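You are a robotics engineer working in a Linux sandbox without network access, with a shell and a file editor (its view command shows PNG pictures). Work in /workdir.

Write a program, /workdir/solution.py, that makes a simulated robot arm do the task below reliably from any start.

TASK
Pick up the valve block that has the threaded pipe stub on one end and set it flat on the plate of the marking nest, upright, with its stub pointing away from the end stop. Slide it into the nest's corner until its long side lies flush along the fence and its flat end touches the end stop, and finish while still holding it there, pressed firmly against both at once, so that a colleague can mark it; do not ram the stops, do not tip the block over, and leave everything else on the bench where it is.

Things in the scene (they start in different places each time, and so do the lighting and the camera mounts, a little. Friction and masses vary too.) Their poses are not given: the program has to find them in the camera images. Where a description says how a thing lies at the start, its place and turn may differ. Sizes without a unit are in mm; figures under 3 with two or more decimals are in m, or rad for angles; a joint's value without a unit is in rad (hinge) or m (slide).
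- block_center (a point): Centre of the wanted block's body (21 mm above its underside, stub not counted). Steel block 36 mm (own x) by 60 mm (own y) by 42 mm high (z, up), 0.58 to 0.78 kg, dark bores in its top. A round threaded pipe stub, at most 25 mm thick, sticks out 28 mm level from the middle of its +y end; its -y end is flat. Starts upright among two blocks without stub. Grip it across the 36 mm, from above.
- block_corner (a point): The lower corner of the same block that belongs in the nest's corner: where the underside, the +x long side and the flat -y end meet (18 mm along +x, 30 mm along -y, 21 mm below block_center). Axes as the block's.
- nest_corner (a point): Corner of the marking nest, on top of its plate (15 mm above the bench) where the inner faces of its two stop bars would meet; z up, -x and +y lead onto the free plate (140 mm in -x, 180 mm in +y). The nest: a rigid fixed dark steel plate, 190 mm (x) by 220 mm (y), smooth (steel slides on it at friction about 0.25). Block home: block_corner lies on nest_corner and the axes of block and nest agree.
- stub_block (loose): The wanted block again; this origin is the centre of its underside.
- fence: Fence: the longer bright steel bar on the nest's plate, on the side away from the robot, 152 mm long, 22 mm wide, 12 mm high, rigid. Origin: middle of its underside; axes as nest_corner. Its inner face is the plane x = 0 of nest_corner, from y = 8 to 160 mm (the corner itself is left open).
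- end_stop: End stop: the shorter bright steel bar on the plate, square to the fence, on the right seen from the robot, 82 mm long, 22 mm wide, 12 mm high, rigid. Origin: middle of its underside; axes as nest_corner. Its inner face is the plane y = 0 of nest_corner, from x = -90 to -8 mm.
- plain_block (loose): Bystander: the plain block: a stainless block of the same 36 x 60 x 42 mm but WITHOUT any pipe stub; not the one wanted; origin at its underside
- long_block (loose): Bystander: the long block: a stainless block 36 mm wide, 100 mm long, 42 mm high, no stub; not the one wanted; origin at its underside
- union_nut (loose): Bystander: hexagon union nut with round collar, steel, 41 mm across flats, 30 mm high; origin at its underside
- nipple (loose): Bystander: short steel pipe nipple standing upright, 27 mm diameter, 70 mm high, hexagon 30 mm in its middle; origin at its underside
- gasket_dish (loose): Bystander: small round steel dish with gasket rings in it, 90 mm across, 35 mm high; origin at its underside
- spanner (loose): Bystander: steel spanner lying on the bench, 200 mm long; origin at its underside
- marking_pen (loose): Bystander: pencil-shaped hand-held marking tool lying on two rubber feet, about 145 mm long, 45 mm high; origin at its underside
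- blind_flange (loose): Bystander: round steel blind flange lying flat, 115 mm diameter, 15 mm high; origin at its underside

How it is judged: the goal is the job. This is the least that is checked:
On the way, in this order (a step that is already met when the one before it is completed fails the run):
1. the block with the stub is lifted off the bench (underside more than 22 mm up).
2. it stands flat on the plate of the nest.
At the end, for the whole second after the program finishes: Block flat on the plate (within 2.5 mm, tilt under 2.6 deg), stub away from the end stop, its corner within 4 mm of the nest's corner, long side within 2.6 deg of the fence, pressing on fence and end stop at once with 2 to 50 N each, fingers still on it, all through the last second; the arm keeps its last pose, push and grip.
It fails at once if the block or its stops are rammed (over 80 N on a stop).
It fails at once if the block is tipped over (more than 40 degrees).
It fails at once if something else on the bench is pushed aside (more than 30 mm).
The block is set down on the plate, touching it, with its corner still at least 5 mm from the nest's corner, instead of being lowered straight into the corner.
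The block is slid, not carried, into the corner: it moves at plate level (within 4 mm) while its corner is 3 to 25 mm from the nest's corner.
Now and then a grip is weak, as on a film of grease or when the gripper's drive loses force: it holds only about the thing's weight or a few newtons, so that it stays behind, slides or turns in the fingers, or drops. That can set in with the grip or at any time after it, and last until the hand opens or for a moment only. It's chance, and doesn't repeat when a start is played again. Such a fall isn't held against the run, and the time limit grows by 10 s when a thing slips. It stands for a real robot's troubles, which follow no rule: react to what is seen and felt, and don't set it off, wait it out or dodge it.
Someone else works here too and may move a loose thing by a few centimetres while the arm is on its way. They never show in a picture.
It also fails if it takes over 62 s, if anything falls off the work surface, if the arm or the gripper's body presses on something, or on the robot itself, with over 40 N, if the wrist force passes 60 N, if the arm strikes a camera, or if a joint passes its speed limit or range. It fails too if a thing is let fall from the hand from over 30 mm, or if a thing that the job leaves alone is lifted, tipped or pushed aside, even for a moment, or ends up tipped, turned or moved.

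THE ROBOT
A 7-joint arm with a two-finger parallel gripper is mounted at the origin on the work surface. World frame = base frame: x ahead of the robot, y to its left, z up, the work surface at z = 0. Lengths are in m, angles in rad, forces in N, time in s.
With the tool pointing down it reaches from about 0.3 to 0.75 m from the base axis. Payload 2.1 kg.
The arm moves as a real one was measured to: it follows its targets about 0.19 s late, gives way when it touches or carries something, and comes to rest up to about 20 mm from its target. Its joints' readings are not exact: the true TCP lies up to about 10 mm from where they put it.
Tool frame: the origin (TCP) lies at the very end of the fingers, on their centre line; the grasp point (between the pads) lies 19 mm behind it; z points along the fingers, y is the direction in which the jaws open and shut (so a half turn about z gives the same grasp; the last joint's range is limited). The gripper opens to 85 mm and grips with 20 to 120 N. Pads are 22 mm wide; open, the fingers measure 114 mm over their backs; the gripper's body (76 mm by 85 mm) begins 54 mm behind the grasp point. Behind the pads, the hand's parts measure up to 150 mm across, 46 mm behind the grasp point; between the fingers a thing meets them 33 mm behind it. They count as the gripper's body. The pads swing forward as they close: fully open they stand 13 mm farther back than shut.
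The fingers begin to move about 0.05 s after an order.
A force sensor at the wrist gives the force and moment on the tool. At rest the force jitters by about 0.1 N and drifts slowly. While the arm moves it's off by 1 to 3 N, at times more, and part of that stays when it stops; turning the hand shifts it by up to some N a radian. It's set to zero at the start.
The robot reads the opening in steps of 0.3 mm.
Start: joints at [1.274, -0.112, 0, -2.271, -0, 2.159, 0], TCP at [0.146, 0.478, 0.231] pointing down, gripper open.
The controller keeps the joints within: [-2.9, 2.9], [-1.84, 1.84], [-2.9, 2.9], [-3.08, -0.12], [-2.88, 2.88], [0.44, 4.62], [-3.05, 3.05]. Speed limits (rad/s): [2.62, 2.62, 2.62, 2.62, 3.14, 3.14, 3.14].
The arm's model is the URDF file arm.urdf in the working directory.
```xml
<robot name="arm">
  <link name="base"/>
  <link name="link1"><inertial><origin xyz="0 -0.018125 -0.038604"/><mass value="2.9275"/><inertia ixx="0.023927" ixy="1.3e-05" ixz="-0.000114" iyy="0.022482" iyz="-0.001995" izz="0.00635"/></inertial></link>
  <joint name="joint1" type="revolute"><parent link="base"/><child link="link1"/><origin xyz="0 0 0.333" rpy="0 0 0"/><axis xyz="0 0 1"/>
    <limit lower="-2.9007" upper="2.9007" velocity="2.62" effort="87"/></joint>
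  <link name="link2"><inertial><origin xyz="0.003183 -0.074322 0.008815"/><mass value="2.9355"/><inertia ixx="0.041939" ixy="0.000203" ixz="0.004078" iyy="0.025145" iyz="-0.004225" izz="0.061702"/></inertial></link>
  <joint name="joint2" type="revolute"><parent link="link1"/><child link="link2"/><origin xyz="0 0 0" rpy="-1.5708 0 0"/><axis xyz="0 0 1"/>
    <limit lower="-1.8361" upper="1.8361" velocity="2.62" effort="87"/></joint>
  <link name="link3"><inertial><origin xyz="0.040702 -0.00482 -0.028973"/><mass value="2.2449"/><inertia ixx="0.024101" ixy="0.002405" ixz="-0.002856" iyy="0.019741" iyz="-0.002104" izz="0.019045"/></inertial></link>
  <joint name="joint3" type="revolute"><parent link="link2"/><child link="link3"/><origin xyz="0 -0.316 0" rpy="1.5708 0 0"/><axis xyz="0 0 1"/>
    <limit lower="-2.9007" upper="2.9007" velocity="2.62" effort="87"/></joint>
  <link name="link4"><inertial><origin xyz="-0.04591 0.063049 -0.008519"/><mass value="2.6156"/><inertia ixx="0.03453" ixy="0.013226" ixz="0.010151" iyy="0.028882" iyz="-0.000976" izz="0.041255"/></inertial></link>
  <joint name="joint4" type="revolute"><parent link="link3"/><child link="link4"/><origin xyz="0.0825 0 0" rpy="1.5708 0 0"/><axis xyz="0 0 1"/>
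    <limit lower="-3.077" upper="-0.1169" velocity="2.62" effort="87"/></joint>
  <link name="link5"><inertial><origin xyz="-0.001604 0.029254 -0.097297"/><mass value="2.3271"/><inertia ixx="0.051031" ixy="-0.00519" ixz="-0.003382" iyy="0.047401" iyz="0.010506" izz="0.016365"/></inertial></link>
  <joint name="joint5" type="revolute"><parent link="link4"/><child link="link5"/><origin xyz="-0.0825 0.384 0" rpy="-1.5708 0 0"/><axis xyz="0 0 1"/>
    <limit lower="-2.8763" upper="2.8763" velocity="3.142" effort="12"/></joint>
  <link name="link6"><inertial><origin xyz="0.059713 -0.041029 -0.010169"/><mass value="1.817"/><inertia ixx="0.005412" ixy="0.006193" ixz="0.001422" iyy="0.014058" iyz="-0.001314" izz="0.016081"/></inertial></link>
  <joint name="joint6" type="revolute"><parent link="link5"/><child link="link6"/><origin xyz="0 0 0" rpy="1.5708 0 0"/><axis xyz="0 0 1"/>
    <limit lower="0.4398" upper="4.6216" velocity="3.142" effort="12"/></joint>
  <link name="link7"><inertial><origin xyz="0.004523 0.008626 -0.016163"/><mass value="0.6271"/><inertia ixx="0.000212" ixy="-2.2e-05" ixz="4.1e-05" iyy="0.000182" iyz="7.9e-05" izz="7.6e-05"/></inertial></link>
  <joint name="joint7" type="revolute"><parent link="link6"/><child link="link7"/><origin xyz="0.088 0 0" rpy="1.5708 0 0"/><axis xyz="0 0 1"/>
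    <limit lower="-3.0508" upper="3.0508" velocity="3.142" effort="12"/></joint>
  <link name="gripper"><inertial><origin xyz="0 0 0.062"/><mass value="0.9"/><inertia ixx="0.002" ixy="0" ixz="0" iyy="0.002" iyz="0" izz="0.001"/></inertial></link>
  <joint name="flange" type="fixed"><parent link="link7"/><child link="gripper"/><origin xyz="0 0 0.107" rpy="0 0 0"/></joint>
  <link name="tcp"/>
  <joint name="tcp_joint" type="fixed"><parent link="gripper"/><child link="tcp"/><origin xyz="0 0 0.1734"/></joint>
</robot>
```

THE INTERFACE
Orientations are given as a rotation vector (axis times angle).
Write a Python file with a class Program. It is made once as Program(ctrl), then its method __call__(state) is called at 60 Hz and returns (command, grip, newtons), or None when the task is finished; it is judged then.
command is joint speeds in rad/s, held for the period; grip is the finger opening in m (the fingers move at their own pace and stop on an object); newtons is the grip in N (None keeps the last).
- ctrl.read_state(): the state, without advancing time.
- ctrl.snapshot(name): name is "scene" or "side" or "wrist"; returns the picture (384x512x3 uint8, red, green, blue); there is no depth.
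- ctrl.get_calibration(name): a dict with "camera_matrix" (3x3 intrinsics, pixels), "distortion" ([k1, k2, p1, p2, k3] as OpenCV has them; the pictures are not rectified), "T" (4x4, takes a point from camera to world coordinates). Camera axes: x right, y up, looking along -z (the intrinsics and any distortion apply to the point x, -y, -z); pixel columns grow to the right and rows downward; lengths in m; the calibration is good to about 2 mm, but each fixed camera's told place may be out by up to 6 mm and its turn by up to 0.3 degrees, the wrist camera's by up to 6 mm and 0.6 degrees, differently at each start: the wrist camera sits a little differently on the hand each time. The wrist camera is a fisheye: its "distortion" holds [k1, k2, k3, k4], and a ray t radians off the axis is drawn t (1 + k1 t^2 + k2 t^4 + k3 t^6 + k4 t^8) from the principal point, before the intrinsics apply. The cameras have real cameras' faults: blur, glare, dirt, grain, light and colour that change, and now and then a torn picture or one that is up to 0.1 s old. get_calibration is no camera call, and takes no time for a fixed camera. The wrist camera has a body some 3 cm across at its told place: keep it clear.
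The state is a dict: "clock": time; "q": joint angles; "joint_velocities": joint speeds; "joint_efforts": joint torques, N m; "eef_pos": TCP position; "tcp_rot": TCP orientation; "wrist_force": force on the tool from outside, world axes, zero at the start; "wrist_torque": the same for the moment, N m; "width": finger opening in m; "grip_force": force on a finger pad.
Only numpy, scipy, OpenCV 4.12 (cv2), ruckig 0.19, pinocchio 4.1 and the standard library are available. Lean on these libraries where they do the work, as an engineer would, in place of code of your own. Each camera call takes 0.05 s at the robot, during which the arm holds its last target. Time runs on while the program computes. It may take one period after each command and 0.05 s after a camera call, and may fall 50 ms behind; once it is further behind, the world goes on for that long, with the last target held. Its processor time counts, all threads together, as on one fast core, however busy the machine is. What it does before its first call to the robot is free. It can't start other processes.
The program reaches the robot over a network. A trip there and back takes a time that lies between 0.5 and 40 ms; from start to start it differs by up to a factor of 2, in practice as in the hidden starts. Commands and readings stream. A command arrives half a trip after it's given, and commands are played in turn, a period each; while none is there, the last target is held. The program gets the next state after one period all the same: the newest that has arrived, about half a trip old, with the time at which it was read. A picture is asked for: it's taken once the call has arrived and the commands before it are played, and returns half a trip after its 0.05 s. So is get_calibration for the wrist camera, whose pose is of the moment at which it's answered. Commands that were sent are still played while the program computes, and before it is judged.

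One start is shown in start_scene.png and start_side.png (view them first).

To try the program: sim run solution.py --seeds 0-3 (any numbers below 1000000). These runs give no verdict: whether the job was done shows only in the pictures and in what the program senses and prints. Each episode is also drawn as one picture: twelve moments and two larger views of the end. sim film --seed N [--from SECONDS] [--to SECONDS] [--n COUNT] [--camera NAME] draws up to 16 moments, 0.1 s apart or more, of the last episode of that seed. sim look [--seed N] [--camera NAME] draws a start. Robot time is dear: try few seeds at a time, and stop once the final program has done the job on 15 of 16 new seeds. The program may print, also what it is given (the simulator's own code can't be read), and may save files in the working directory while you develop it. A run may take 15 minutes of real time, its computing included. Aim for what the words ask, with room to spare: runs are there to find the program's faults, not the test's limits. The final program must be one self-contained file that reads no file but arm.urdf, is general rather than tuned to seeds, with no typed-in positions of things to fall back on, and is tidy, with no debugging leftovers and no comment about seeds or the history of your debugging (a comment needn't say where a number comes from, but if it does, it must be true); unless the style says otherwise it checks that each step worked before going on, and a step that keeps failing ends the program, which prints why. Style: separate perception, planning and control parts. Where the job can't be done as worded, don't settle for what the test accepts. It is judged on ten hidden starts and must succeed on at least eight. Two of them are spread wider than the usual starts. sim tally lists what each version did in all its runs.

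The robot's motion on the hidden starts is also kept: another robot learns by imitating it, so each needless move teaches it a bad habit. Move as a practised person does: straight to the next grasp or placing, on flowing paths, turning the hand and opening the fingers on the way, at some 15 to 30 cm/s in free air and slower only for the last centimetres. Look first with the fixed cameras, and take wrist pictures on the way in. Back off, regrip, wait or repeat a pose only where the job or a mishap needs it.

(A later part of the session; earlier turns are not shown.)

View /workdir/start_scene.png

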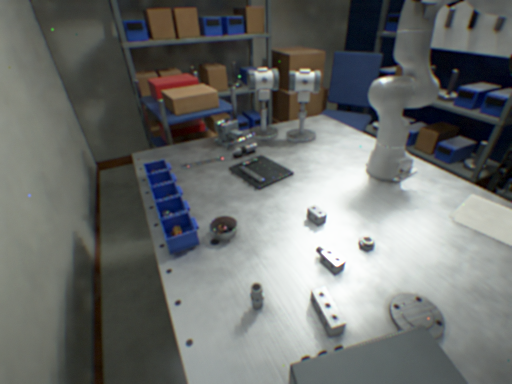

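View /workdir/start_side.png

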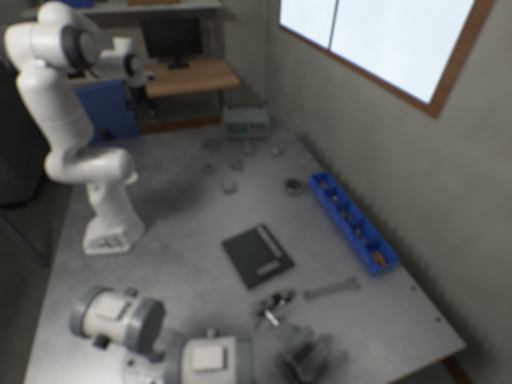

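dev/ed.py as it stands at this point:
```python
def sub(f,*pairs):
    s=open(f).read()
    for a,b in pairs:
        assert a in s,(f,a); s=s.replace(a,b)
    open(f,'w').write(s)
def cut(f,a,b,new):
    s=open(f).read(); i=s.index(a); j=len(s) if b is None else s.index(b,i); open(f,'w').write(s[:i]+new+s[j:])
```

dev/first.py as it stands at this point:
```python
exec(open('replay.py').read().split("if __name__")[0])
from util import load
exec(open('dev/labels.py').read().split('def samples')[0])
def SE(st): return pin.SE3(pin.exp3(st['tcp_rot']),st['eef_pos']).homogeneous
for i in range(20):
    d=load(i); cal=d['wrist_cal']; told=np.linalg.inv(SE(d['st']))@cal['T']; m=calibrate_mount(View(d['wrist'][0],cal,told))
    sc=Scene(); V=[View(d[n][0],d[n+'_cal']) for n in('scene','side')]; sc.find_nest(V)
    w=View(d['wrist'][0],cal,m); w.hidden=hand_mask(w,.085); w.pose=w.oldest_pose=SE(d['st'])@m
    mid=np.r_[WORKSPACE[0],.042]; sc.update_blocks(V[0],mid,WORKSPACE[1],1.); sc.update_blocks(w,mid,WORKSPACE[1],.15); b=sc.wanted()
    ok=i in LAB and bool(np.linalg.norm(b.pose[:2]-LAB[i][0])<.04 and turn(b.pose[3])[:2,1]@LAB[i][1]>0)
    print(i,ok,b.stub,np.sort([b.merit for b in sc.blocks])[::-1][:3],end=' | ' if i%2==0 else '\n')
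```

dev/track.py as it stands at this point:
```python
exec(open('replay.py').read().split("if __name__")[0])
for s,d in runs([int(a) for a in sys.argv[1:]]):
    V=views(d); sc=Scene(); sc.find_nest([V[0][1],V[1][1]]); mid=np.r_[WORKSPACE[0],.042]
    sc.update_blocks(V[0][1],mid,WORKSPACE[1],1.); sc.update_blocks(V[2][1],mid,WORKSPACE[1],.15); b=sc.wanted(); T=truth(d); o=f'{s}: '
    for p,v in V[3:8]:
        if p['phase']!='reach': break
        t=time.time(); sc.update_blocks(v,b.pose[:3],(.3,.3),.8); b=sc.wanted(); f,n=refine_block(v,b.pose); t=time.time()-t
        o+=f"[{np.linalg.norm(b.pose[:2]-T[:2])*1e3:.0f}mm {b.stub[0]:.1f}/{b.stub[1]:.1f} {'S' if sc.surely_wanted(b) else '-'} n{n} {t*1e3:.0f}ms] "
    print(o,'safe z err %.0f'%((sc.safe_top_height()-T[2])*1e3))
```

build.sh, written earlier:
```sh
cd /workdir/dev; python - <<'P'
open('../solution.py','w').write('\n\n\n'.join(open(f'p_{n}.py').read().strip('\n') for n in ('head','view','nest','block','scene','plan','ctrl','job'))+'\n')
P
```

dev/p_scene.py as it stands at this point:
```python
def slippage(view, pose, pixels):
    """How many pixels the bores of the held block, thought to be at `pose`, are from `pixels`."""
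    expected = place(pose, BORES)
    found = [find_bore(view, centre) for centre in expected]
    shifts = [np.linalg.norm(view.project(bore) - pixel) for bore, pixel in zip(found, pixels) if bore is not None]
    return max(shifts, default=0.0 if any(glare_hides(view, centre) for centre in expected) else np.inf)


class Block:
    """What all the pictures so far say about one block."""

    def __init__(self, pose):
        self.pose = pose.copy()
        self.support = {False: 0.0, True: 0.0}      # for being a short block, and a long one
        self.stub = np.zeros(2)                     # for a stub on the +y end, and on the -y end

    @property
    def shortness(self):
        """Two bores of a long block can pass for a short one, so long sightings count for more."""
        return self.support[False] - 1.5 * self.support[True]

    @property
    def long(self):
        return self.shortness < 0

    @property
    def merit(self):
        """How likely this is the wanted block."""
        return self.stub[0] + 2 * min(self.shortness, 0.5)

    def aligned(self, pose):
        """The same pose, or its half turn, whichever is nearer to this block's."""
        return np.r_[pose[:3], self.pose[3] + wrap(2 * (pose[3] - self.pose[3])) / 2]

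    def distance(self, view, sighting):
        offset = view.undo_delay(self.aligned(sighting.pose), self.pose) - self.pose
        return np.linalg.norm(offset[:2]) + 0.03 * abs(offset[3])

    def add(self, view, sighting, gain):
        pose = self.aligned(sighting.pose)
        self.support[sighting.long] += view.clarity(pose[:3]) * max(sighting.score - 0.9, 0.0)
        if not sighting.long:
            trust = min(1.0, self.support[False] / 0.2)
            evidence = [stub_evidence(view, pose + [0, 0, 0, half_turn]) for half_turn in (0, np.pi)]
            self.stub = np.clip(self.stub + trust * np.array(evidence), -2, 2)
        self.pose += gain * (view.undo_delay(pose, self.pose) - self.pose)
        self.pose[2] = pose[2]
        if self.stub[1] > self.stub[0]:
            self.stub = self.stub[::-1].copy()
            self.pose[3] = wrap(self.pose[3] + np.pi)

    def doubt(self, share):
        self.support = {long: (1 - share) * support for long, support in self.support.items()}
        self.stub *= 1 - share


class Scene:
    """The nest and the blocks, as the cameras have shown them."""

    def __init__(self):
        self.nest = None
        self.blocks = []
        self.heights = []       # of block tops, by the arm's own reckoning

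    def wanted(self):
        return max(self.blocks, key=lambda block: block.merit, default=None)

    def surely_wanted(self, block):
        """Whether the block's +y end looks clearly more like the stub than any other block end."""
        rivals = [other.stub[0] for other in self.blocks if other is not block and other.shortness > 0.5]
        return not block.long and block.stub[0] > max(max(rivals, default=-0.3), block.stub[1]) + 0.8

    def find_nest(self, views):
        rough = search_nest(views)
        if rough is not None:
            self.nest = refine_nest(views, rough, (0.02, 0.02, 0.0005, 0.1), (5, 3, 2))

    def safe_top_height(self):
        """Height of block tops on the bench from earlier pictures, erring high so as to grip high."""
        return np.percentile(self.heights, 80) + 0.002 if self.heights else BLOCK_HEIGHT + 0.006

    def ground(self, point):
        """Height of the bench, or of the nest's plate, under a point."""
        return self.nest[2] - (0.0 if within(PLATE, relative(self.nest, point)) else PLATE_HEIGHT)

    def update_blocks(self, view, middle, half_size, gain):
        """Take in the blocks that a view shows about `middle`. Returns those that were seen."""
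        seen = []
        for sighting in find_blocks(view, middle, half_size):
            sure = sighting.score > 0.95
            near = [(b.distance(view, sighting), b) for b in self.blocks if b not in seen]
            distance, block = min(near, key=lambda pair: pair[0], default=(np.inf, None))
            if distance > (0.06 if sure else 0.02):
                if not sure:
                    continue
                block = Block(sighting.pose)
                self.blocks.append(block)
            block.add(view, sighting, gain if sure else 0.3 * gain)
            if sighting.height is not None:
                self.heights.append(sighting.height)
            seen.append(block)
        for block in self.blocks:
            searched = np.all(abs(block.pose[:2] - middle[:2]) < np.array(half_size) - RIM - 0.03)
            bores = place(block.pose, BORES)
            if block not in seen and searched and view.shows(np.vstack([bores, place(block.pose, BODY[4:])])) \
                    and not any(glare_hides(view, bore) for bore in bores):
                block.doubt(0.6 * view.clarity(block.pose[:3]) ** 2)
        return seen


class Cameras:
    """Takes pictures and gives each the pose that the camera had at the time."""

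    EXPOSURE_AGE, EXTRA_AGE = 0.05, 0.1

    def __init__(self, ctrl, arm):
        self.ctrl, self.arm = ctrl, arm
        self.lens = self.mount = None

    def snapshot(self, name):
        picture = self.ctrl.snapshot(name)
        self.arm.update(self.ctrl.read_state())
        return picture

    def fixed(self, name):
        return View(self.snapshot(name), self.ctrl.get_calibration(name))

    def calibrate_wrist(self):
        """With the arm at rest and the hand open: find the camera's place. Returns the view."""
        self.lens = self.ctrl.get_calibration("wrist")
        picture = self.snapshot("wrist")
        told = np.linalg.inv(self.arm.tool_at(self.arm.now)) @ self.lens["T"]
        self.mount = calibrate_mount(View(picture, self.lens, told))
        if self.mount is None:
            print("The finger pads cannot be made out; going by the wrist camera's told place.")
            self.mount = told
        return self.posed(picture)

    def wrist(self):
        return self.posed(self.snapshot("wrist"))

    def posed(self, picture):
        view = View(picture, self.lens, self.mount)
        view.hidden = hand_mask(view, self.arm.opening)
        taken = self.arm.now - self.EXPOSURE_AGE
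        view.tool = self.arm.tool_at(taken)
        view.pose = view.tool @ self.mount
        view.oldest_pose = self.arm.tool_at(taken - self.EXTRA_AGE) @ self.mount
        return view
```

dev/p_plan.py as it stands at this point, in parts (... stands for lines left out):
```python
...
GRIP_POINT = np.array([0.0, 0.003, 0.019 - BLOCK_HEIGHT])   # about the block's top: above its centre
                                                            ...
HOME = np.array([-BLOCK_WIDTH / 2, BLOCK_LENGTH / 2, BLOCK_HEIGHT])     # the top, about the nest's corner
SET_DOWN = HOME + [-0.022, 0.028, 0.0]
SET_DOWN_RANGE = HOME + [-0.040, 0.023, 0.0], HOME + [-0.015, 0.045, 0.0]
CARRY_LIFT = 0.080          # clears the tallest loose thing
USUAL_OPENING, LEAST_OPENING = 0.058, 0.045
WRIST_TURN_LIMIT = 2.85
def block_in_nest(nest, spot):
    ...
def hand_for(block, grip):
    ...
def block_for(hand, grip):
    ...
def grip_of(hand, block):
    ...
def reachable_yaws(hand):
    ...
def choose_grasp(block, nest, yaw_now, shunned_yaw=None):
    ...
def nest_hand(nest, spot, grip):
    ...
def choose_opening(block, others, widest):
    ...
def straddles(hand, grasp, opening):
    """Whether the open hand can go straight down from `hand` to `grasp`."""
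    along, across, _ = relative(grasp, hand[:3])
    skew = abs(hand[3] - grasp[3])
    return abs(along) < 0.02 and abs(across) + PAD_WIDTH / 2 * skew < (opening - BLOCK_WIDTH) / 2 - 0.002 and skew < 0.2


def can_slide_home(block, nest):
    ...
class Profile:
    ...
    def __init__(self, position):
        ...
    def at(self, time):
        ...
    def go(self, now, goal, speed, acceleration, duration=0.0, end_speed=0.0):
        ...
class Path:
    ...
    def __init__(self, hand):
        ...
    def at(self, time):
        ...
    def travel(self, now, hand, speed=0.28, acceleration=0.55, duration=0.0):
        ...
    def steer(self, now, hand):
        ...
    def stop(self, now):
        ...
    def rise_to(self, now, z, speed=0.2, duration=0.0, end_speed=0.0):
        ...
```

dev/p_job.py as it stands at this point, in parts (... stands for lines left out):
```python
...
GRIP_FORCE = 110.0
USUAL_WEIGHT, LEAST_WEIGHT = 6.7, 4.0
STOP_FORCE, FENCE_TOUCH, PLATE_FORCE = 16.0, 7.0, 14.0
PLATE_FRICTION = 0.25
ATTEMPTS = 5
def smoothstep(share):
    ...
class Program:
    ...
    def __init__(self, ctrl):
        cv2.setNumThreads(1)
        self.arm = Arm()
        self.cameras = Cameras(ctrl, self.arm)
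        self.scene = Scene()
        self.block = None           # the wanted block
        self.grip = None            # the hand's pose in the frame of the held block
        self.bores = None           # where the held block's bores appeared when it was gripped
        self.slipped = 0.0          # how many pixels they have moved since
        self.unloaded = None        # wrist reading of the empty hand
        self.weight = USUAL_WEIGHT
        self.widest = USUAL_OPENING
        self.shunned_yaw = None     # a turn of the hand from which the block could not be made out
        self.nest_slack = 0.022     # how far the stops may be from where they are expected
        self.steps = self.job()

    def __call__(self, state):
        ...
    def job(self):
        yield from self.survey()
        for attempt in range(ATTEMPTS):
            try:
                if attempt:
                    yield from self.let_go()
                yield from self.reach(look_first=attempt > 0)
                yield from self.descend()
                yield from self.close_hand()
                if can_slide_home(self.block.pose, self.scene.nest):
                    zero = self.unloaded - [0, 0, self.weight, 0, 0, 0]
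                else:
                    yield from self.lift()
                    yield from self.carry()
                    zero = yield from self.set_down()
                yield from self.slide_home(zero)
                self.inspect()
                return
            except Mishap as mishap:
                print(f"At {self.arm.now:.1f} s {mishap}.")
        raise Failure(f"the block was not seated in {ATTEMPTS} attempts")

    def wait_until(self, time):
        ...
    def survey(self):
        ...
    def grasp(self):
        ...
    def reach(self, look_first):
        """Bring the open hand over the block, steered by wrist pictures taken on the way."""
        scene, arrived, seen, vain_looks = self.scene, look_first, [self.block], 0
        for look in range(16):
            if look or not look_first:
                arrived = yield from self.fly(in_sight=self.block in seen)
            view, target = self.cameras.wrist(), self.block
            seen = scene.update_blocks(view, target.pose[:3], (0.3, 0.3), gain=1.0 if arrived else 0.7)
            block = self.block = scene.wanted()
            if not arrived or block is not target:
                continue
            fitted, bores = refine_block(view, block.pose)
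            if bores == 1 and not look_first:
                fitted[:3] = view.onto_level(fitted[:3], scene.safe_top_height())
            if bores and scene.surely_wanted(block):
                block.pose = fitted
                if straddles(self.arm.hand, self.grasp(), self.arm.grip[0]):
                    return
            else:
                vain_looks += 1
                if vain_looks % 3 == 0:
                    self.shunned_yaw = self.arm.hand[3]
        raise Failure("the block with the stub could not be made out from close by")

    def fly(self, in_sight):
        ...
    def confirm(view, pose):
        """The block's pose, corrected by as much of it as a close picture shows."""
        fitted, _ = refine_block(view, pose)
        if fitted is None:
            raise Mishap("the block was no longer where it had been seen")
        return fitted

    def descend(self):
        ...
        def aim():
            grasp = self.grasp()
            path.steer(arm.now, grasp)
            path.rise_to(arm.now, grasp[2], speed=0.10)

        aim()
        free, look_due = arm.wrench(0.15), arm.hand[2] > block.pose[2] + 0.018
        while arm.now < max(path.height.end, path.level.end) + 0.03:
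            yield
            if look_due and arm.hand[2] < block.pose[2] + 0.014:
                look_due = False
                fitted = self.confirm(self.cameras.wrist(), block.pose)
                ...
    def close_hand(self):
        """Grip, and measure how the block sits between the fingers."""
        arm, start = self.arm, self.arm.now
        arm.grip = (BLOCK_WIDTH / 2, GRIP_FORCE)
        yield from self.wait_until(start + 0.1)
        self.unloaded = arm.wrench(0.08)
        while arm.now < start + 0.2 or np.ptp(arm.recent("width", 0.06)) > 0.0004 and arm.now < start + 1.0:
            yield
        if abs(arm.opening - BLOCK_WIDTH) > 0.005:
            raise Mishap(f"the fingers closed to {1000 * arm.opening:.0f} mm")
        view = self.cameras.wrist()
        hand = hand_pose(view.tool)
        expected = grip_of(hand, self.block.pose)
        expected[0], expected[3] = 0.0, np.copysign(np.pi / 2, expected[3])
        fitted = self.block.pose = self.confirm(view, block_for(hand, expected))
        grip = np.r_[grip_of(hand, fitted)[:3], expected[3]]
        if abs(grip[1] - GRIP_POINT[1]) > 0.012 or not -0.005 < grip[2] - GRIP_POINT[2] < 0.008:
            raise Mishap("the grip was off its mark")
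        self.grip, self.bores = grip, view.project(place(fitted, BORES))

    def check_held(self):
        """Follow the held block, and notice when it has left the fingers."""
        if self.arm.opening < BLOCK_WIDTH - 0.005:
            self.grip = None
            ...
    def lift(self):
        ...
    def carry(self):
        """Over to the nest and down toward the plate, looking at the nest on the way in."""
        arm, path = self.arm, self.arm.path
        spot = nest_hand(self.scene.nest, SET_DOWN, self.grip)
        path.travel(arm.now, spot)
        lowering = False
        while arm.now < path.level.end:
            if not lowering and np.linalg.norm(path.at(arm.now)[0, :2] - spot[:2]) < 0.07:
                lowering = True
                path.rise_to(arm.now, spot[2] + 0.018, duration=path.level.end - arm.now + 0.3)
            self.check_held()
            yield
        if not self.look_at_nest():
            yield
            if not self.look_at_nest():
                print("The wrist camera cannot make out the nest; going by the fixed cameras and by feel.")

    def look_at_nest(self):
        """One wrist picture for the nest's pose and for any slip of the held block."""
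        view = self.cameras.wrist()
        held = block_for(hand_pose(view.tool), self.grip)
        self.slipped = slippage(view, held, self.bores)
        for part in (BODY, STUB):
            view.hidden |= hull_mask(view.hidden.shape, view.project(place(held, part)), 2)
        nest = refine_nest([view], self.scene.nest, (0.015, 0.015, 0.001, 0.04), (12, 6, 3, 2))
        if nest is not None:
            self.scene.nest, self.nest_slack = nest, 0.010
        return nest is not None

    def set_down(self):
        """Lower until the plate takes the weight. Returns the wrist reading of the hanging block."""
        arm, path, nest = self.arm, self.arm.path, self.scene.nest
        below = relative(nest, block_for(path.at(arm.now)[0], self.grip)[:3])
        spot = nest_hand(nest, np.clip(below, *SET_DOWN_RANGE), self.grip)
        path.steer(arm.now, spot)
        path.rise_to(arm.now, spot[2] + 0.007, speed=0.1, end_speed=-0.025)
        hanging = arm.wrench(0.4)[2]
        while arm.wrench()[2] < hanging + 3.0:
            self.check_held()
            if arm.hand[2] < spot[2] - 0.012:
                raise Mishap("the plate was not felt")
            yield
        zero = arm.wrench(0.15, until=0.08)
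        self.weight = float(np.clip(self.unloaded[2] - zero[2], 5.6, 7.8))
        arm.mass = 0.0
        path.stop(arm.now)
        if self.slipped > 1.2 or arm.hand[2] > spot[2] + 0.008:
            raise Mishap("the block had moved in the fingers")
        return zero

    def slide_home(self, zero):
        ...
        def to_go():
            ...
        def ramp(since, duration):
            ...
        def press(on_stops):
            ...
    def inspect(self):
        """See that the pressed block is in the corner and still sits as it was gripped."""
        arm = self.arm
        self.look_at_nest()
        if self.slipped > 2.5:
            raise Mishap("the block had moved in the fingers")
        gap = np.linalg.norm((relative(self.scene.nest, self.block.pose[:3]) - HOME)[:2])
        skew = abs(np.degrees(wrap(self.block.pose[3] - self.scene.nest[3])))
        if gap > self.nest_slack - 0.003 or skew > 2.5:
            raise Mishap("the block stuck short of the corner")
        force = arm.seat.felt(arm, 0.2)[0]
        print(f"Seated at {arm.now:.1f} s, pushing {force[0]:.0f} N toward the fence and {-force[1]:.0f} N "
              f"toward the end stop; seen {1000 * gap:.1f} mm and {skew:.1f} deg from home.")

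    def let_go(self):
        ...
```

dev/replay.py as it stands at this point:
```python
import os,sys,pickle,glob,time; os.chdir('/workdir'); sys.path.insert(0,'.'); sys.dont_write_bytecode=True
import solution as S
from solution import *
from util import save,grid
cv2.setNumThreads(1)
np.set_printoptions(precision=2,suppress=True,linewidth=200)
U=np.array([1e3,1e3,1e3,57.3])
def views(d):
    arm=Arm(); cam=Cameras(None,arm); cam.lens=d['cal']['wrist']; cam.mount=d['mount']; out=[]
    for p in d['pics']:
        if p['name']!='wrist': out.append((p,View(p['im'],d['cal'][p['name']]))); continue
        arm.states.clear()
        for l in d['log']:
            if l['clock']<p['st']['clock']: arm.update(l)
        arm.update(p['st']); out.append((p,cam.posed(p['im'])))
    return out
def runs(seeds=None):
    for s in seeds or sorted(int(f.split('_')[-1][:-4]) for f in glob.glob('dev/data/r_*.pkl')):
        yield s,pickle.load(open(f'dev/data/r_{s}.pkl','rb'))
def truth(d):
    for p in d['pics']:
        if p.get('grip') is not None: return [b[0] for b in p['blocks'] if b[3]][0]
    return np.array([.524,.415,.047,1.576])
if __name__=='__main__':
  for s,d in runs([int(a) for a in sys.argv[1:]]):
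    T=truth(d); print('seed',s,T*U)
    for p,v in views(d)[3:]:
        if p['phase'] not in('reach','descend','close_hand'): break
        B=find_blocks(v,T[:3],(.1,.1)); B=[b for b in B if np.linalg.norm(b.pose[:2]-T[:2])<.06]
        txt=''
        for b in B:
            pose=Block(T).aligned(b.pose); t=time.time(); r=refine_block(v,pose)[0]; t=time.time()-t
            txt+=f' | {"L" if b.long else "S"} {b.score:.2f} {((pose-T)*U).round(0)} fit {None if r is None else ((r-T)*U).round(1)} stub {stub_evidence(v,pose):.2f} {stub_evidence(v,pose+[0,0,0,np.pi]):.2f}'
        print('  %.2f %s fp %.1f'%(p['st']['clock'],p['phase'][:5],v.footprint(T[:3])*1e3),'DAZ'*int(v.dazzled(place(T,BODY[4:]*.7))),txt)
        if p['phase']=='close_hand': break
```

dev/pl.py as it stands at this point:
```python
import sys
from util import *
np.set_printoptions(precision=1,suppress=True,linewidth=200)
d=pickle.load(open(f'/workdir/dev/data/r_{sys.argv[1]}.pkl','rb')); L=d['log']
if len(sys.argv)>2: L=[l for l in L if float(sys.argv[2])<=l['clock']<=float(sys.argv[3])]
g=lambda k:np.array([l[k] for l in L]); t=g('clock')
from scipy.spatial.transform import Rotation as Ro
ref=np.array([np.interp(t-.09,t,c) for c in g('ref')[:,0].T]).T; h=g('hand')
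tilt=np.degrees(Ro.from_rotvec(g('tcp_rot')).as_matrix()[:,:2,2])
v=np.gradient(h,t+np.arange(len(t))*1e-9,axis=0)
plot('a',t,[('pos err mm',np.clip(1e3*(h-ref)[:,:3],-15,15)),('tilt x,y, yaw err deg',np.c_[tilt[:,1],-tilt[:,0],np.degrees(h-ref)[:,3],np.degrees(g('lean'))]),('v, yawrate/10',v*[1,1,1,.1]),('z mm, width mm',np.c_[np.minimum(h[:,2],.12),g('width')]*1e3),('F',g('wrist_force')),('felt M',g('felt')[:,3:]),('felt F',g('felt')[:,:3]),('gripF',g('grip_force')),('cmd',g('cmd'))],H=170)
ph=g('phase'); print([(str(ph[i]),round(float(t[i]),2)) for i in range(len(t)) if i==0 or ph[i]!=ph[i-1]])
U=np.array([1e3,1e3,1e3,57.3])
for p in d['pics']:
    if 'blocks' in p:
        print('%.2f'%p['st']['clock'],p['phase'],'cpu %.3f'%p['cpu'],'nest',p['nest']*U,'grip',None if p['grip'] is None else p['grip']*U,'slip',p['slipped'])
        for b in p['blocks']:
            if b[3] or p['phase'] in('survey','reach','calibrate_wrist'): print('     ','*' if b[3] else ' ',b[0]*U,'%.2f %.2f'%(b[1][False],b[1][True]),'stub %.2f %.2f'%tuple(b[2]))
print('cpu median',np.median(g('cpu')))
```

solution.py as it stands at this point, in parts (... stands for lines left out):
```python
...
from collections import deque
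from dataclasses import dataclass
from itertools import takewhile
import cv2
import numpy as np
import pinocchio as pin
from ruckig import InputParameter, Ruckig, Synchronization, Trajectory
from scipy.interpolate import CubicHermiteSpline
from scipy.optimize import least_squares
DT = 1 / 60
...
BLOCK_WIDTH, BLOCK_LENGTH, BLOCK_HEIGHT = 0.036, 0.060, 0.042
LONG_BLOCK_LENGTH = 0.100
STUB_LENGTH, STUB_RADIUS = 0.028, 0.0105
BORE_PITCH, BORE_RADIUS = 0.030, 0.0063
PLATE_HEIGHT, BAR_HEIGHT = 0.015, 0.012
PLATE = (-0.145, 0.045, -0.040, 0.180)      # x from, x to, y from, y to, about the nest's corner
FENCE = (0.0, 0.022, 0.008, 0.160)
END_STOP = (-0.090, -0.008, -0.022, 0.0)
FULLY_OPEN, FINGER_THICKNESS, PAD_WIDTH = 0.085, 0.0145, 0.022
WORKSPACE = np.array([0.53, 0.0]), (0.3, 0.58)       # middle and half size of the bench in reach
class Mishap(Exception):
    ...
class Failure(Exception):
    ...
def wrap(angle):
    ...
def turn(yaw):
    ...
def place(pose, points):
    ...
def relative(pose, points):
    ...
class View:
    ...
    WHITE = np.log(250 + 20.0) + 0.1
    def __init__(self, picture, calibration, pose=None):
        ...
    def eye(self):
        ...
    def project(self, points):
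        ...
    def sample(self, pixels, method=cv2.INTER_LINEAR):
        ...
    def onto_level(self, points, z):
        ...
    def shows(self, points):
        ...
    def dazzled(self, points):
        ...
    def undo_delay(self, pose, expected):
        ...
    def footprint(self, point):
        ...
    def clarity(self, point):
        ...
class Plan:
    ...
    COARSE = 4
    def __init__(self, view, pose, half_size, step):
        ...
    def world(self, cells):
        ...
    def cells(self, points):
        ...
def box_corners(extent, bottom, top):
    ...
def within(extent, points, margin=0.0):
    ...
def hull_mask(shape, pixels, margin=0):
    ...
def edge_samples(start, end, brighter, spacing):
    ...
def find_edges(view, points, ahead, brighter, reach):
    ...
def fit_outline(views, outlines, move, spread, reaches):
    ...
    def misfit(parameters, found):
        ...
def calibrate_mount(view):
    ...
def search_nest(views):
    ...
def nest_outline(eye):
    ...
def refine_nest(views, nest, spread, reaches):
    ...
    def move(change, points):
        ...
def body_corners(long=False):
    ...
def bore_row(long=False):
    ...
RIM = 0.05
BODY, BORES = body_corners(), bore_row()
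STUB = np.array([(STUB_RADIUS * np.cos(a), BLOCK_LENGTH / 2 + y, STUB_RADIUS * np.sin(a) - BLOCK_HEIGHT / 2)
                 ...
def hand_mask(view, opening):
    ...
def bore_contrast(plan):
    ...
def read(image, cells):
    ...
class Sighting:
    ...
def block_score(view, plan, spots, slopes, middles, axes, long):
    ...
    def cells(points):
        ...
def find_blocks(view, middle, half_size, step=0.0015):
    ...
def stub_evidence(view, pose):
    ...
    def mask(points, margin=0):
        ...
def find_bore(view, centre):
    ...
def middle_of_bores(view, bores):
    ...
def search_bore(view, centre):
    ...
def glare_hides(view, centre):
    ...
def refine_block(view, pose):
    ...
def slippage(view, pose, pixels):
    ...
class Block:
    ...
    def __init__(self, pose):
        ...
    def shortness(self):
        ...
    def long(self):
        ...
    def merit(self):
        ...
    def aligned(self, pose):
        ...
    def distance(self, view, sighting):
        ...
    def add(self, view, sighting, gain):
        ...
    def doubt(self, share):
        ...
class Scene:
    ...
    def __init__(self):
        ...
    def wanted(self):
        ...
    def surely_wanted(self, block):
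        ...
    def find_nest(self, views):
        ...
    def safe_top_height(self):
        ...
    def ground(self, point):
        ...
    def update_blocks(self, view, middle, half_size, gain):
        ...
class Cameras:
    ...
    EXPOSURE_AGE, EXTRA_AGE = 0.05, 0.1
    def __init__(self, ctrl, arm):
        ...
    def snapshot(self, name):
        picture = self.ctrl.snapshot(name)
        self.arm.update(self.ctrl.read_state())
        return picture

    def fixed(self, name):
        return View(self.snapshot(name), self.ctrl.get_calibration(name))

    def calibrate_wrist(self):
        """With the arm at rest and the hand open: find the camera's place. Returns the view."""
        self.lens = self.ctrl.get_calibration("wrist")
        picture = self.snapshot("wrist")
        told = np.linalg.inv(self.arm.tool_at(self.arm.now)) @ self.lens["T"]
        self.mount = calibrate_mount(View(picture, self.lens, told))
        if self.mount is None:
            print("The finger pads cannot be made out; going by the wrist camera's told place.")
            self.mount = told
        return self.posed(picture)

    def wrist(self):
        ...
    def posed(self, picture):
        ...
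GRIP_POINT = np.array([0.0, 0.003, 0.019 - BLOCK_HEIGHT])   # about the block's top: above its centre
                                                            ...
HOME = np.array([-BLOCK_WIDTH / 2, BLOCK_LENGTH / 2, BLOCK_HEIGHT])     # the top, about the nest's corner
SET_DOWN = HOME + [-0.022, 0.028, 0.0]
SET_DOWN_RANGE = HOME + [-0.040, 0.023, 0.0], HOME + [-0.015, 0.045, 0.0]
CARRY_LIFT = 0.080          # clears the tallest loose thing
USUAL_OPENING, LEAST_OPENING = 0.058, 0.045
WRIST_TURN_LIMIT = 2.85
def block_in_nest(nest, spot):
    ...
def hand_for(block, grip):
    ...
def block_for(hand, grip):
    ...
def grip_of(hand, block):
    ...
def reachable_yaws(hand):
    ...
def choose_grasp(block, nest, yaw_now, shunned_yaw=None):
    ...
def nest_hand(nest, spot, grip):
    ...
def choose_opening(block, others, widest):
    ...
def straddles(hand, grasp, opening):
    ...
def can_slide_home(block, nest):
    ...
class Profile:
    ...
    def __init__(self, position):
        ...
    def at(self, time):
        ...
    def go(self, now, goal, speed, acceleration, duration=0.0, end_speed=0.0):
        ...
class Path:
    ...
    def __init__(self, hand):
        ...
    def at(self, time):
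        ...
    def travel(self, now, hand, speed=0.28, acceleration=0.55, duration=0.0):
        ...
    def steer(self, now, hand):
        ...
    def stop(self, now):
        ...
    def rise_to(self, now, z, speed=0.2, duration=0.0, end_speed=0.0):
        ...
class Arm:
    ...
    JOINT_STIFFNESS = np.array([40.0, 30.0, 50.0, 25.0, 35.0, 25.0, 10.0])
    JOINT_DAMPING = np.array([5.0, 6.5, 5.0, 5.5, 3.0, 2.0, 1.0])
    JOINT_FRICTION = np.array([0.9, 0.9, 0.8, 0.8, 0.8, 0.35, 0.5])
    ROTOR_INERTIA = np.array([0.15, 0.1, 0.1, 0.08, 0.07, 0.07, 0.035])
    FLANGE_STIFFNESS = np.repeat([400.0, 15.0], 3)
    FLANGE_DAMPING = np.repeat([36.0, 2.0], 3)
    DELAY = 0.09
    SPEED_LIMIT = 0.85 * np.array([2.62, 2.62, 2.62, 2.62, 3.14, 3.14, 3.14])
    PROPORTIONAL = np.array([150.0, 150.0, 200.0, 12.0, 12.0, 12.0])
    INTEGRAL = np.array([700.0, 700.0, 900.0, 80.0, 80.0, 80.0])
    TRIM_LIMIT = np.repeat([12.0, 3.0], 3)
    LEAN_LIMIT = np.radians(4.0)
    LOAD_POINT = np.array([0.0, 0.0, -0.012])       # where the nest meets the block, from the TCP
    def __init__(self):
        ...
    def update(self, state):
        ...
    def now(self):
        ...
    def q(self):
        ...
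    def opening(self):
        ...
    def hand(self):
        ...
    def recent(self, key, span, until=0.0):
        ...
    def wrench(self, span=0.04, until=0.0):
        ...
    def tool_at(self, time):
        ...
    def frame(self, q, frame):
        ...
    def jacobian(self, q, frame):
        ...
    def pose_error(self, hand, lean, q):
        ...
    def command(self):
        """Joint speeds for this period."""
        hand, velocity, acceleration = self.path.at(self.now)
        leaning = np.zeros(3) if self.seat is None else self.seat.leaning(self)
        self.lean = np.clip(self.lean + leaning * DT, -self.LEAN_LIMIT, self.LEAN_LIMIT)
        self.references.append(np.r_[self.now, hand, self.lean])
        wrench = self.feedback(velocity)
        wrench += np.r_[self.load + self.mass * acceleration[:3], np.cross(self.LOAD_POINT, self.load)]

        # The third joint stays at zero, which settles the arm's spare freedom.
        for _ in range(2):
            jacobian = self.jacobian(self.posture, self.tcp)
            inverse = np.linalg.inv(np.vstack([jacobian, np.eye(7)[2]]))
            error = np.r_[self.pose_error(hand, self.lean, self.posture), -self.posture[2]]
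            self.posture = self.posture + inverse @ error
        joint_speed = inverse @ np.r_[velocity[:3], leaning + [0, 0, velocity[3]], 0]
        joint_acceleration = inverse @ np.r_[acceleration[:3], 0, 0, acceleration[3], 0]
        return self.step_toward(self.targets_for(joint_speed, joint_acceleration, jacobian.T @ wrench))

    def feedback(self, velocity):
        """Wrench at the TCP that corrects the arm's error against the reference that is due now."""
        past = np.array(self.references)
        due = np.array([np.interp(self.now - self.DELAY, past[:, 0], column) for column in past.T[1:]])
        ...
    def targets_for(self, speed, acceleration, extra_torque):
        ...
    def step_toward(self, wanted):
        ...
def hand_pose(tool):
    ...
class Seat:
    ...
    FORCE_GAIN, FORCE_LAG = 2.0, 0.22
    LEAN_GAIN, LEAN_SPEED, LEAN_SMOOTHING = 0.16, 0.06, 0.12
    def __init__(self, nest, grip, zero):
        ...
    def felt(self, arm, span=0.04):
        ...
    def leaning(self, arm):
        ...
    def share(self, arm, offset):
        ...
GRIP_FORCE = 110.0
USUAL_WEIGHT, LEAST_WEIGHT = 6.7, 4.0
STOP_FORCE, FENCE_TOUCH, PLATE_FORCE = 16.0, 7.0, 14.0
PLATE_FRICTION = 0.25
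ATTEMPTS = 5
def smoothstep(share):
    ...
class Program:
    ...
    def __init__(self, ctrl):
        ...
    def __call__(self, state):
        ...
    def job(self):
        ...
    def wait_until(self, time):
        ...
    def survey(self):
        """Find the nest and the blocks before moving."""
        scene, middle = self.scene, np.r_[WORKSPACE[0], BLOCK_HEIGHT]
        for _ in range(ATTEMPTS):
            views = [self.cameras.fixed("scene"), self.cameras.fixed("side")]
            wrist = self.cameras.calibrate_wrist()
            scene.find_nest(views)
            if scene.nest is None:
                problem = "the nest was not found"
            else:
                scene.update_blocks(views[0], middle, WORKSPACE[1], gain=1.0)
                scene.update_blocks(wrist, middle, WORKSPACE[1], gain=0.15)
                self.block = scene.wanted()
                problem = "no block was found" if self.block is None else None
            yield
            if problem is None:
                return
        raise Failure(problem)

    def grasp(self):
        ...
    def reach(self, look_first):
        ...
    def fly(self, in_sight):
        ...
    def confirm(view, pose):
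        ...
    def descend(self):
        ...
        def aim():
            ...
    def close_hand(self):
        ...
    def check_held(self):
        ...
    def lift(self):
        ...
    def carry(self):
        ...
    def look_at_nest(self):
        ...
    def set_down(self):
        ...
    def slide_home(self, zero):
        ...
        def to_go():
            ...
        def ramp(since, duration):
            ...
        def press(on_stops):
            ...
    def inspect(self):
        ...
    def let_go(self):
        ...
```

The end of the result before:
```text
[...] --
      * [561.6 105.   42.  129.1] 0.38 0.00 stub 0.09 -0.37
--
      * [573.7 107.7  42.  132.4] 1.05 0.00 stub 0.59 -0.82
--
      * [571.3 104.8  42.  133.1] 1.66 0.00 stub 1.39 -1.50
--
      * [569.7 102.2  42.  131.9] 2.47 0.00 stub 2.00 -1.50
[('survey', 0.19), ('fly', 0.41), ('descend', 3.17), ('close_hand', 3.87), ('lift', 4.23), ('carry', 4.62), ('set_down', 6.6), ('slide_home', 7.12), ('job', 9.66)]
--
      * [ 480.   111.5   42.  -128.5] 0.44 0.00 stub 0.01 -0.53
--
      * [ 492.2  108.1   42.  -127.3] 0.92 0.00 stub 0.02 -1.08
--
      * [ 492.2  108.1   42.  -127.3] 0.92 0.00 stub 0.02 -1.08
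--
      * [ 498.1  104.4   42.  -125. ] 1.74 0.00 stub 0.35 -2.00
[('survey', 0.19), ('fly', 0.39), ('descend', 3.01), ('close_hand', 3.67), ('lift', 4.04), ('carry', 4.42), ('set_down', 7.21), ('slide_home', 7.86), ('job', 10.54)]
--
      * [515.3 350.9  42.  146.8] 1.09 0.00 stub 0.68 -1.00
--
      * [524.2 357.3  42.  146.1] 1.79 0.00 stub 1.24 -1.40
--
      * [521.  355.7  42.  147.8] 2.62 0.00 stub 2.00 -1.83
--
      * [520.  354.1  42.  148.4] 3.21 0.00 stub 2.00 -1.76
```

```bash
cd /workdir/dev && export OMP_NUM_THREADS=1; python - <<'E'
from ed import *
sub('p_scene.py',
("""        self.support[sighting.long] += view.clarity(pose[:3]) * max(sighting.score - 0.9, 0.0)
        if not sighting.long:
            trust = min(1.0, self.support[False] / 0.2)
""","""        quality = np.clip((sighting.score - 0.7) / 0.6, 0.4, 1.0) ** 2
        self.support[sighting.long] += view.clarity(pose[:3]) * max(sighting.score - 0.9, 0.0)
        if not sighting.long:
            trust = quality * min(1.0, self.support[False] / 0.2)
"""),
("self.pose += gain * (view","self.pose += gain * quality * (view"),
("block.add(view, sighting, gain if sure else 0.3 * gain)","block.add(view, sighting, gain)"),
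("""    def wanted(self):
        return max(self.blocks, key=lambda block: block.merit, default=None)
""","""    def wanted(self, favourite=None):
        \"\"\"The likeliest block. A favourite is given up only for a clearly likelier one.\"\"\"
        return max(self.blocks, key=lambda block: block.merit + 0.4 * (block is favourite), default=None)
"""))
sub('p_plan.py',
('''    """Whether the open hand can go straight down from `hand` to `grasp`."""
    along, across, _ = relative(grasp, hand[:3])
    skew = abs(hand[3] - grasp[3])
    return abs(along) < 0.02 and abs(across) + PAD_WIDTH / 2 * skew < (opening - BLOCK_WIDTH) / 2 - 0.002 and skew < 0.2
''','''    """Whether the open hand can go down from `hand` to `grasp`, centring itself on the way."""
    along, across, above = relative(grasp, hand[:3])
    skew = abs(hand[3] - grasp[3])
    room = (opening - BLOCK_WIDTH) / 2 - 0.002 + np.clip(0.25 * (above + GRIP_POINT[2] - 0.008), 0.0, 0.005)
    return abs(along) < 0.02 and abs(across) + PAD_WIDTH / 2 * skew < room and skew < 0.2
'''))
sub('p_job.py',
("""        self.slipped = 0.0          # how many pixels they have moved since
""","""        self.bore_slack = None      # how many pixels they may seem to move without a slip
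"""),
("block = self.block = scene.wanted()\n            if not arrived","block = self.block = scene.wanted(favourite=None if arrived else target)\n            if not arrived"),
('''        """The block's pose, corrected by as much of it as a close picture shows."""
        fitted, _ = refine_block(view, pose)
        if fitted is None:
            raise Mishap("the block was no longer where it had been seen")
        return fitted
''','''        """The block's pose, corrected by a close picture, and how many of its bores that shows."""
        fitted, bores = refine_block(view, pose)
        if fitted is None:
            raise Mishap("the block was no longer where it had been seen")
        return fitted, bores
'''),
("fitted = self.confirm(self.cameras.wrist(), block.pose)","fitted, _ = self.confirm(self.cameras.wrist(), block.pose)"),
("""        view = self.cameras.wrist()
        hand = hand_pose(view.tool)
        expected""",'''        self.measure_grip(self.cameras.wrist())

    def measure_grip(self, view):
        hand = hand_pose(view.tool)
        expected'''),
("fitted = self.block.pose = self.confirm(view, block_for(hand, expected))\n","fitted, bores = self.confirm(view, block_for(hand, expected))\n        self.block.pose = fitted\n"),
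("""        self.grip, self.bores = grip, view.project(place(fitted, BORES))
""","""        self.grip, self.bores = grip, view.project(place(fitted, BORES))
        self.bore_slack = 1.2 if bores == 2 else 3.5

    def has_slipped(self, view):
        return slippage(view, block_for(hand_pose(view.tool), self.grip), self.bores) > self.bore_slack
"""),
("""                    yield from self.carry()
                    zero = yield from self.set_down()
""","""                    slipped = yield from self.carry()
                    zero = yield from self.set_down(slipped)
"""),
('''        """Over to the nest and down toward the plate, looking at the nest on the way in."""''',
'''        """Over to the nest, looking at it on the way in. Returns whether the block has slipped."""'''),
('''    def set_down(self):''','''    def set_down(self, slipped):'''),
("if self.slipped > 1.2 or arm","if slipped or arm"),
)
cut('p_job.py',"        if not self.look_at_nest():\n            yield","        for part in (BODY, STUB)",'''        for _ in range(2):
            view = self.cameras.wrist()
            slipped = self.has_slipped(view)
            if self.look_at_nest(view):
                return slipped
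            yield
        print("The wrist camera cannot make out the nest; going by the fixed cameras and by feel.")
        return slipped

    def look_at_nest(self, view):
        """Correct the nest's pose from what shows of it around the held block."""
        held = block_for(hand_pose(view.tool), self.grip)
''')
cut('p_job.py','        """See that the pressed block','        gap = np','''        """See that the pressed block is in the corner, and still well in the fingers."""
        arm, view = self.arm, self.cameras.wrist()
        if self.has_slipped(view):
            self.measure_grip(view)
        self.look_at_nest(view)
''')
E
sh build.sh 2>/dev/null || (cd ..; sh dev/build.sh); python first.py; python track.py
```

```text
0 True [ 0.04 -0.33] [1.04 0.59 0.16] | 1 True [ 0.38 -1.03] [1.38 0.62 0.15]
2 True [ 0.47 -0.61] [ 1.47  0.45 -1.61] | 3 True [ 0.34 -0.65] [1.34 0.17 0.08]
4 True [ 0.78 -0.6 ] [1.78 0.72 0.15] | 5 True [-0.05 -0.84] [0.95 0.28 0.1 ]
6 True [ 0.15 -0.71] [1.15 0.44 0.21] | 7 True [ 0.35 -0.42] [ 1.35  0.56 -1.91]
8 True [ 0.76 -0.5 ] [1.76 0.58 0.34] | 9 True [ 0.36 -0.66] [ 1.36  0.57 -1.83]
10 True [ 0.59 -0.19] [1.59 0.54 0.43] | 11 True [ 0.23 -0.29] [1.08 0.37 0.25]
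12 True [ 0.67 -0.77] [1.67 0.77 0.28] | 13 True [ 0.61 -0.14] [1.61 0.54 0.12]
14 False [ 0.04 -0.43] [0.94 0.16 0.11] | 15 True [ 0.63 -0.77] [ 1.63  0.46 -0.09]
16 True [ 0.08 -0.29] [0.83 0.42 0.14] | 17 True [ 0.67 -1.  ] [ 1.67  0.47 -1.7 ]
18 True [ 0.78 -0.55] [1.78 0.58 0.1 ] | 19 True [ 0.26 -0.9 ] [1.26 0.49 0.2 ]
0: [4mm 0.8/-0.6 S n0 49ms] [7mm 1.8/-1.2 S n0 69ms] [1mm 2.0/-1.8 S n2 53ms]  safe z err 4
1: [4mm 0.4/-1.0 - n0 37ms] [8mm 0.7/-1.8 S n2 67ms] [5mm 1.4/-2.0 S n2 66ms] [5mm 2.0/-2.0 S n2 77ms]  safe z err 2
2: [20mm 0.8/-0.7 S n2 30ms] [20mm 0.8/-0.7 S n0 42ms] [3mm 1.8/-1.1 S n2 66ms] [4mm 2.0/-1.5 S n2 49ms]  safe z err 1
3: [25mm 1.3/-0.9 S n0 58ms] [20mm 2.0/-1.6 S n2 58ms] [4mm 2.0/-2.0 S n2 60ms]  safe z err 2
4: [15mm 0.0/-1.1 - n0 26ms] [11mm 0.0/-1.9 - n2 26ms] [7mm 0.8/-2.0 S n2 48ms]  safe z err 1
5: [12mm 0.7/-0.8 S n2 32ms] [12mm 0.7/-0.8 S n0 60ms] [5mm 1.7/-1.7 S n2 50ms] [4mm 2.0/-2.0 S n2 52ms]  safe z err 2
6: [7mm 0.5/-1.2 S n2 49ms] [7mm 1.4/-2.0 S n0 95ms] [2mm 1.7/-2.0 S n2 95ms]  safe z err 2
7: [10mm 0.4/-0.7 - n0 27ms] [18mm 0.1/-0.8 - n0 35ms] [8mm 0.3/-1.4 - n0 49ms] [6mm 0.9/-2.0 - n2 57ms] [7mm 1.6/-2.0 - n2 52ms]  safe z err -0
8: [13mm 1.2/-0.6 S n2 25ms] [13mm 1.2/-0.6 S n0 41ms] [8mm 2.0/-1.1 S n2 44ms] [6mm 2.0/-1.9 S n2 40ms]  safe z err 0
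9: [18mm 0.7/-0.9 S n2 26ms] [12mm 1.7/-1.8 S n2 40ms] [4mm 2.0/-2.0 S n2 36ms] [4mm 2.0/-2.0 S n1 44ms] [4mm 2.0/-2.0 S n1 36ms]  safe z err 0
10: [6mm 0.5/-0.9 S n2 23ms] [7mm 1.4/-1.6 S n2 34ms] [7mm 1.4/-1.6 S n0 29ms] [6mm 2.0/-1.9 S n2 37ms] [5mm 2.0/-2.0 S n2 39ms]  safe z err 3
11: [13mm 1.0/-0.4 S n2 25ms] [10mm 1.7/-0.4 S n0 26ms] [7mm 2.0/-0.7 S n2 41ms]  safe z err 4
12: [4mm 0.7/-0.8 S n0 22ms] [4mm 1.7/-1.7 S n2 49ms] [0mm 2.0/-2.0 S n2 58ms]  safe z err 7
13: [37mm 1.2/-0.8 S n2 22ms] [13mm 1.9/-1.8 S n0 31ms] [3mm 2.0/-2.0 S n2 37ms] [2mm 2.0/-2.0 S n2 34ms]  safe z err 2
14: [15mm 0.6/-0.8 S n2 23ms] [9mm 1.2/-1.4 S n2 35ms] [7mm 2.0/-1.4 S n2 38ms] [3mm 2.0/-2.0 S n2 39ms] [3mm 2.0/-2.0 S n2 36ms]  safe z err 2
15: [5mm 1.1/-1.2 S n2 42ms] [5mm 2.0/-1.9 S n2 78ms] [3mm 2.0/-2.0 S n2 58ms]  safe z err 6
16: [11mm 0.0/-1.0 S n2 36ms] [11mm 0.0/-1.0 S n0 31ms] [7mm 0.4/-2.0 S n0 31ms] [4mm 1.1/-2.0 S n2 63ms]  safe z err -1
17: [12mm 1.2/-1.4 S n0 43ms] [8mm 2.0/-1.8 S n2 51ms] [5mm 2.0/-1.7 S n0 69ms] [4mm 2.0/-2.0 S n2 68ms] [4mm 2.0/-2.0 S n2 56ms]  safe z err 1
18: [18mm 1.3/-0.7 S n2 27ms] [8mm 2.0/-0.7 S n0 23ms] [6mm 2.0/-1.1 S n2 34ms]  safe z err 3
19: [11mm 0.6/-1.3 S n2 24ms] [8mm 1.3/-1.9 S n2 22ms] [4mm 2.0/-2.0 S n2 35ms]  safe z err 2
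```

```bash
cd /workdir/dev && export OMP_NUM_THREADS=1; cat > t7.py <<'E'
exec(open('replay.py').read().split("if __name__")[0])
for s,d in runs([int(a) for a in sys.argv[1:]]):
    V=views(d); sc=Scene(); sc.find_nest([V[0][1],V[1][1]]); mid=np.r_[WORKSPACE[0],.042]
    sc.update_blocks(V[0][1],mid,WORKSPACE[1],1.); sc.update_blocks(V[2][1],mid,WORKSPACE[1],.15); b=sc.wanted()
    for p,v in V[3:]:
        if p['phase']!='reach': break
        seen=sc.update_blocks(v,b.pose[:3],(.3,.3),.8); b=sc.wanted(b); print('%.2f'%p['st']['clock'],sc.surely_wanted(b))
        for k in sc.blocks: print('   ','*' if k is b else ' ','s' if k in seen else ' ',k.pose*U,'%.2f %.2f'%(k.support[False],k.support[True]),k.stub)
E
python t7.py 7
```

```text
1.29 False
    *   [511.25 414.75  42.    90.01] 0.59 0.00 [ 0.36 -0.66]
        [673.02 163.99  42.   145.07] 0.59 0.00 [-0.43 -0.78]
        [467.79 164.1   42.   170.3 ] 0.00 0.61 [0. 0.]
1.89 False
    * s [502.9  416.55  42.    94.03] 0.71 0.00 [ 0.1 -0.8]
        [673.02 163.99  42.   145.07] 0.59 0.00 [-0.43 -0.78]
        [467.79 164.1   42.   170.3 ] 0.00 0.61 [0. 0.]
2.51 False
    * s [519.07 421.4   42.    92.34] 1.21 0.00 [ 0.27 -1.44]
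        [673.02 163.99  42.   145.07] 0.59 0.00 [-0.43 -0.78]
      s [477.9  174.92  42.   172.62] 0.80 0.61 [ 0.13 -0.97]
3.02 False
    * s [517.92 419.55  42.    92.93] 2.09 0.00 [ 0.93 -2.  ]
        [673.02 163.99  42.   145.07] 0.59 0.00 [-0.43 -0.78]
      s [480.43 174.54  42.   174.12] 1.85 0.61 [ 0.88 -1.86]
3.62 False
    * s [521.7  420.95  42.    90.89] 3.10 0.00 [ 1.57 -2.  ]
        [673.02 163.99  42.   145.07] 0.59 0.00 [-0.43 -0.78]
        [480.43 174.54  42.   174.12] 1.85 0.61 [ 0.88 -1.86]
      s [ 556.17  526.05   42.   -102.81] 0.10 0.00 [ 0.   -0.08]
4.74 False
    * s [526.5  415.55  42.    90.18] 3.56 0.00 [ 1.47 -2.  ]
      s [670.01 176.17  42.   145.59] 0.79 0.00 [-0.74 -0.78]
        [480.43 174.54  42.   174.12] 1.85 0.61 [ 0.88 -1.86]
        [ 556.17  526.05   42.   -102.81] 0.10 0.00 [ 0.   -0.08]
5.33 True
    * s [527.54 413.38  42.    92.25] 4.06 0.00 [ 1.85 -2.  ]
      s [667.57 178.92  42.   -34.05] 0.97 0.00 [-0.78 -1.02]
        [480.43 174.54  42.   174.12] 1.85 0.61 [ 0.88 -1.86]
        [ 556.17  526.05   42.   -102.81] 0.10 0.00 [ 0.   -0.08]
```

```bash
cd /workdir/dev && export OMP_NUM_THREADS=1; cat > t8.py <<'E'
exec(open('replay.py').read().split("if __name__")[0])
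ims=[]
for s,d in runs([int(a) for a in sys.argv[1:]]):
    V=views(d); sc=Scene(); sc.find_nest([V[0][1],V[1][1]]); mid=np.r_[WORKSPACE[0],.042]
    sc.update_blocks(V[0][1],mid,WORKSPACE[1],1.); b=sc.wanted(); L=[k.pose for k in sc.blocks if k.long and k.support[True]>.2]
    if not L: print(s,'no long'); continue
    for p,v in V[2:]:
        if p['phase'] not in('reach','survey','calibrate_wrist'): break
        for k in find_blocks(v,b.pose[:3],(.3,.3)):
            if np.linalg.norm(k.pose[:2]-L[0][:2])<.05 and not k.long and k.score>.9:
                ends=place(k.pose,np.outer([-1.5,1.5],[0,.03,0]))
                print(s,'%.2f'%p['st']['clock'],'score %.2f'%k.score,'shows',[v.shows(e[None]) for e in ends],'glare',[bool(glare_hides(v,e)) for e in ends],(k.pose-b.pose)*U, 'stub %.2f %.2f'%(stub_evidence(v,k.pose),stub_evidence(v,k.pose+[0,0,0,np.pi])))
                P=Plan(v,k.pose,(.08,.08),.0006); im=np.clip((P.image-4)*150,0,255).astype('u1'); im=np.dstack([im,im*P.seen,im]).astype('u1'); cv2.putText(im,'%d %.2f'%(s,p['st']['clock']),(3,15),0,.5,(255,0,0)); ims.append(im)
save('b',grid(ims[:21],7))
E
python t8.py
```

View /workdir/dev/b.png

```text
3 2.37 score 1.93 shows [True, True] glare [False, False] [-48.75  95.25   0.   -68.97] stub 0.28 -1.00
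3 3.20 score 1.46 shows [True, False] glare [False, False] [-38.25  78.75   0.   -71.57] stub 0.00 -0.07
4 0.19 score 1.69 shows [True, True] glare [False, False] [ 103.5  -104.25    0.   -349.4 ] stub 0.11 -0.24
5 no long
6 no long
7 no long
15 2.93 score 1.20 shows [True, False] glare [False, False] [-68.25 -11.25   0.   180.01] stub 0.00 -0.91
16 3.17 score 1.28 shows [True, True] glare [False, False] [ 128.25 -208.5     0.    255.66] stub -1.00 -0.33
```

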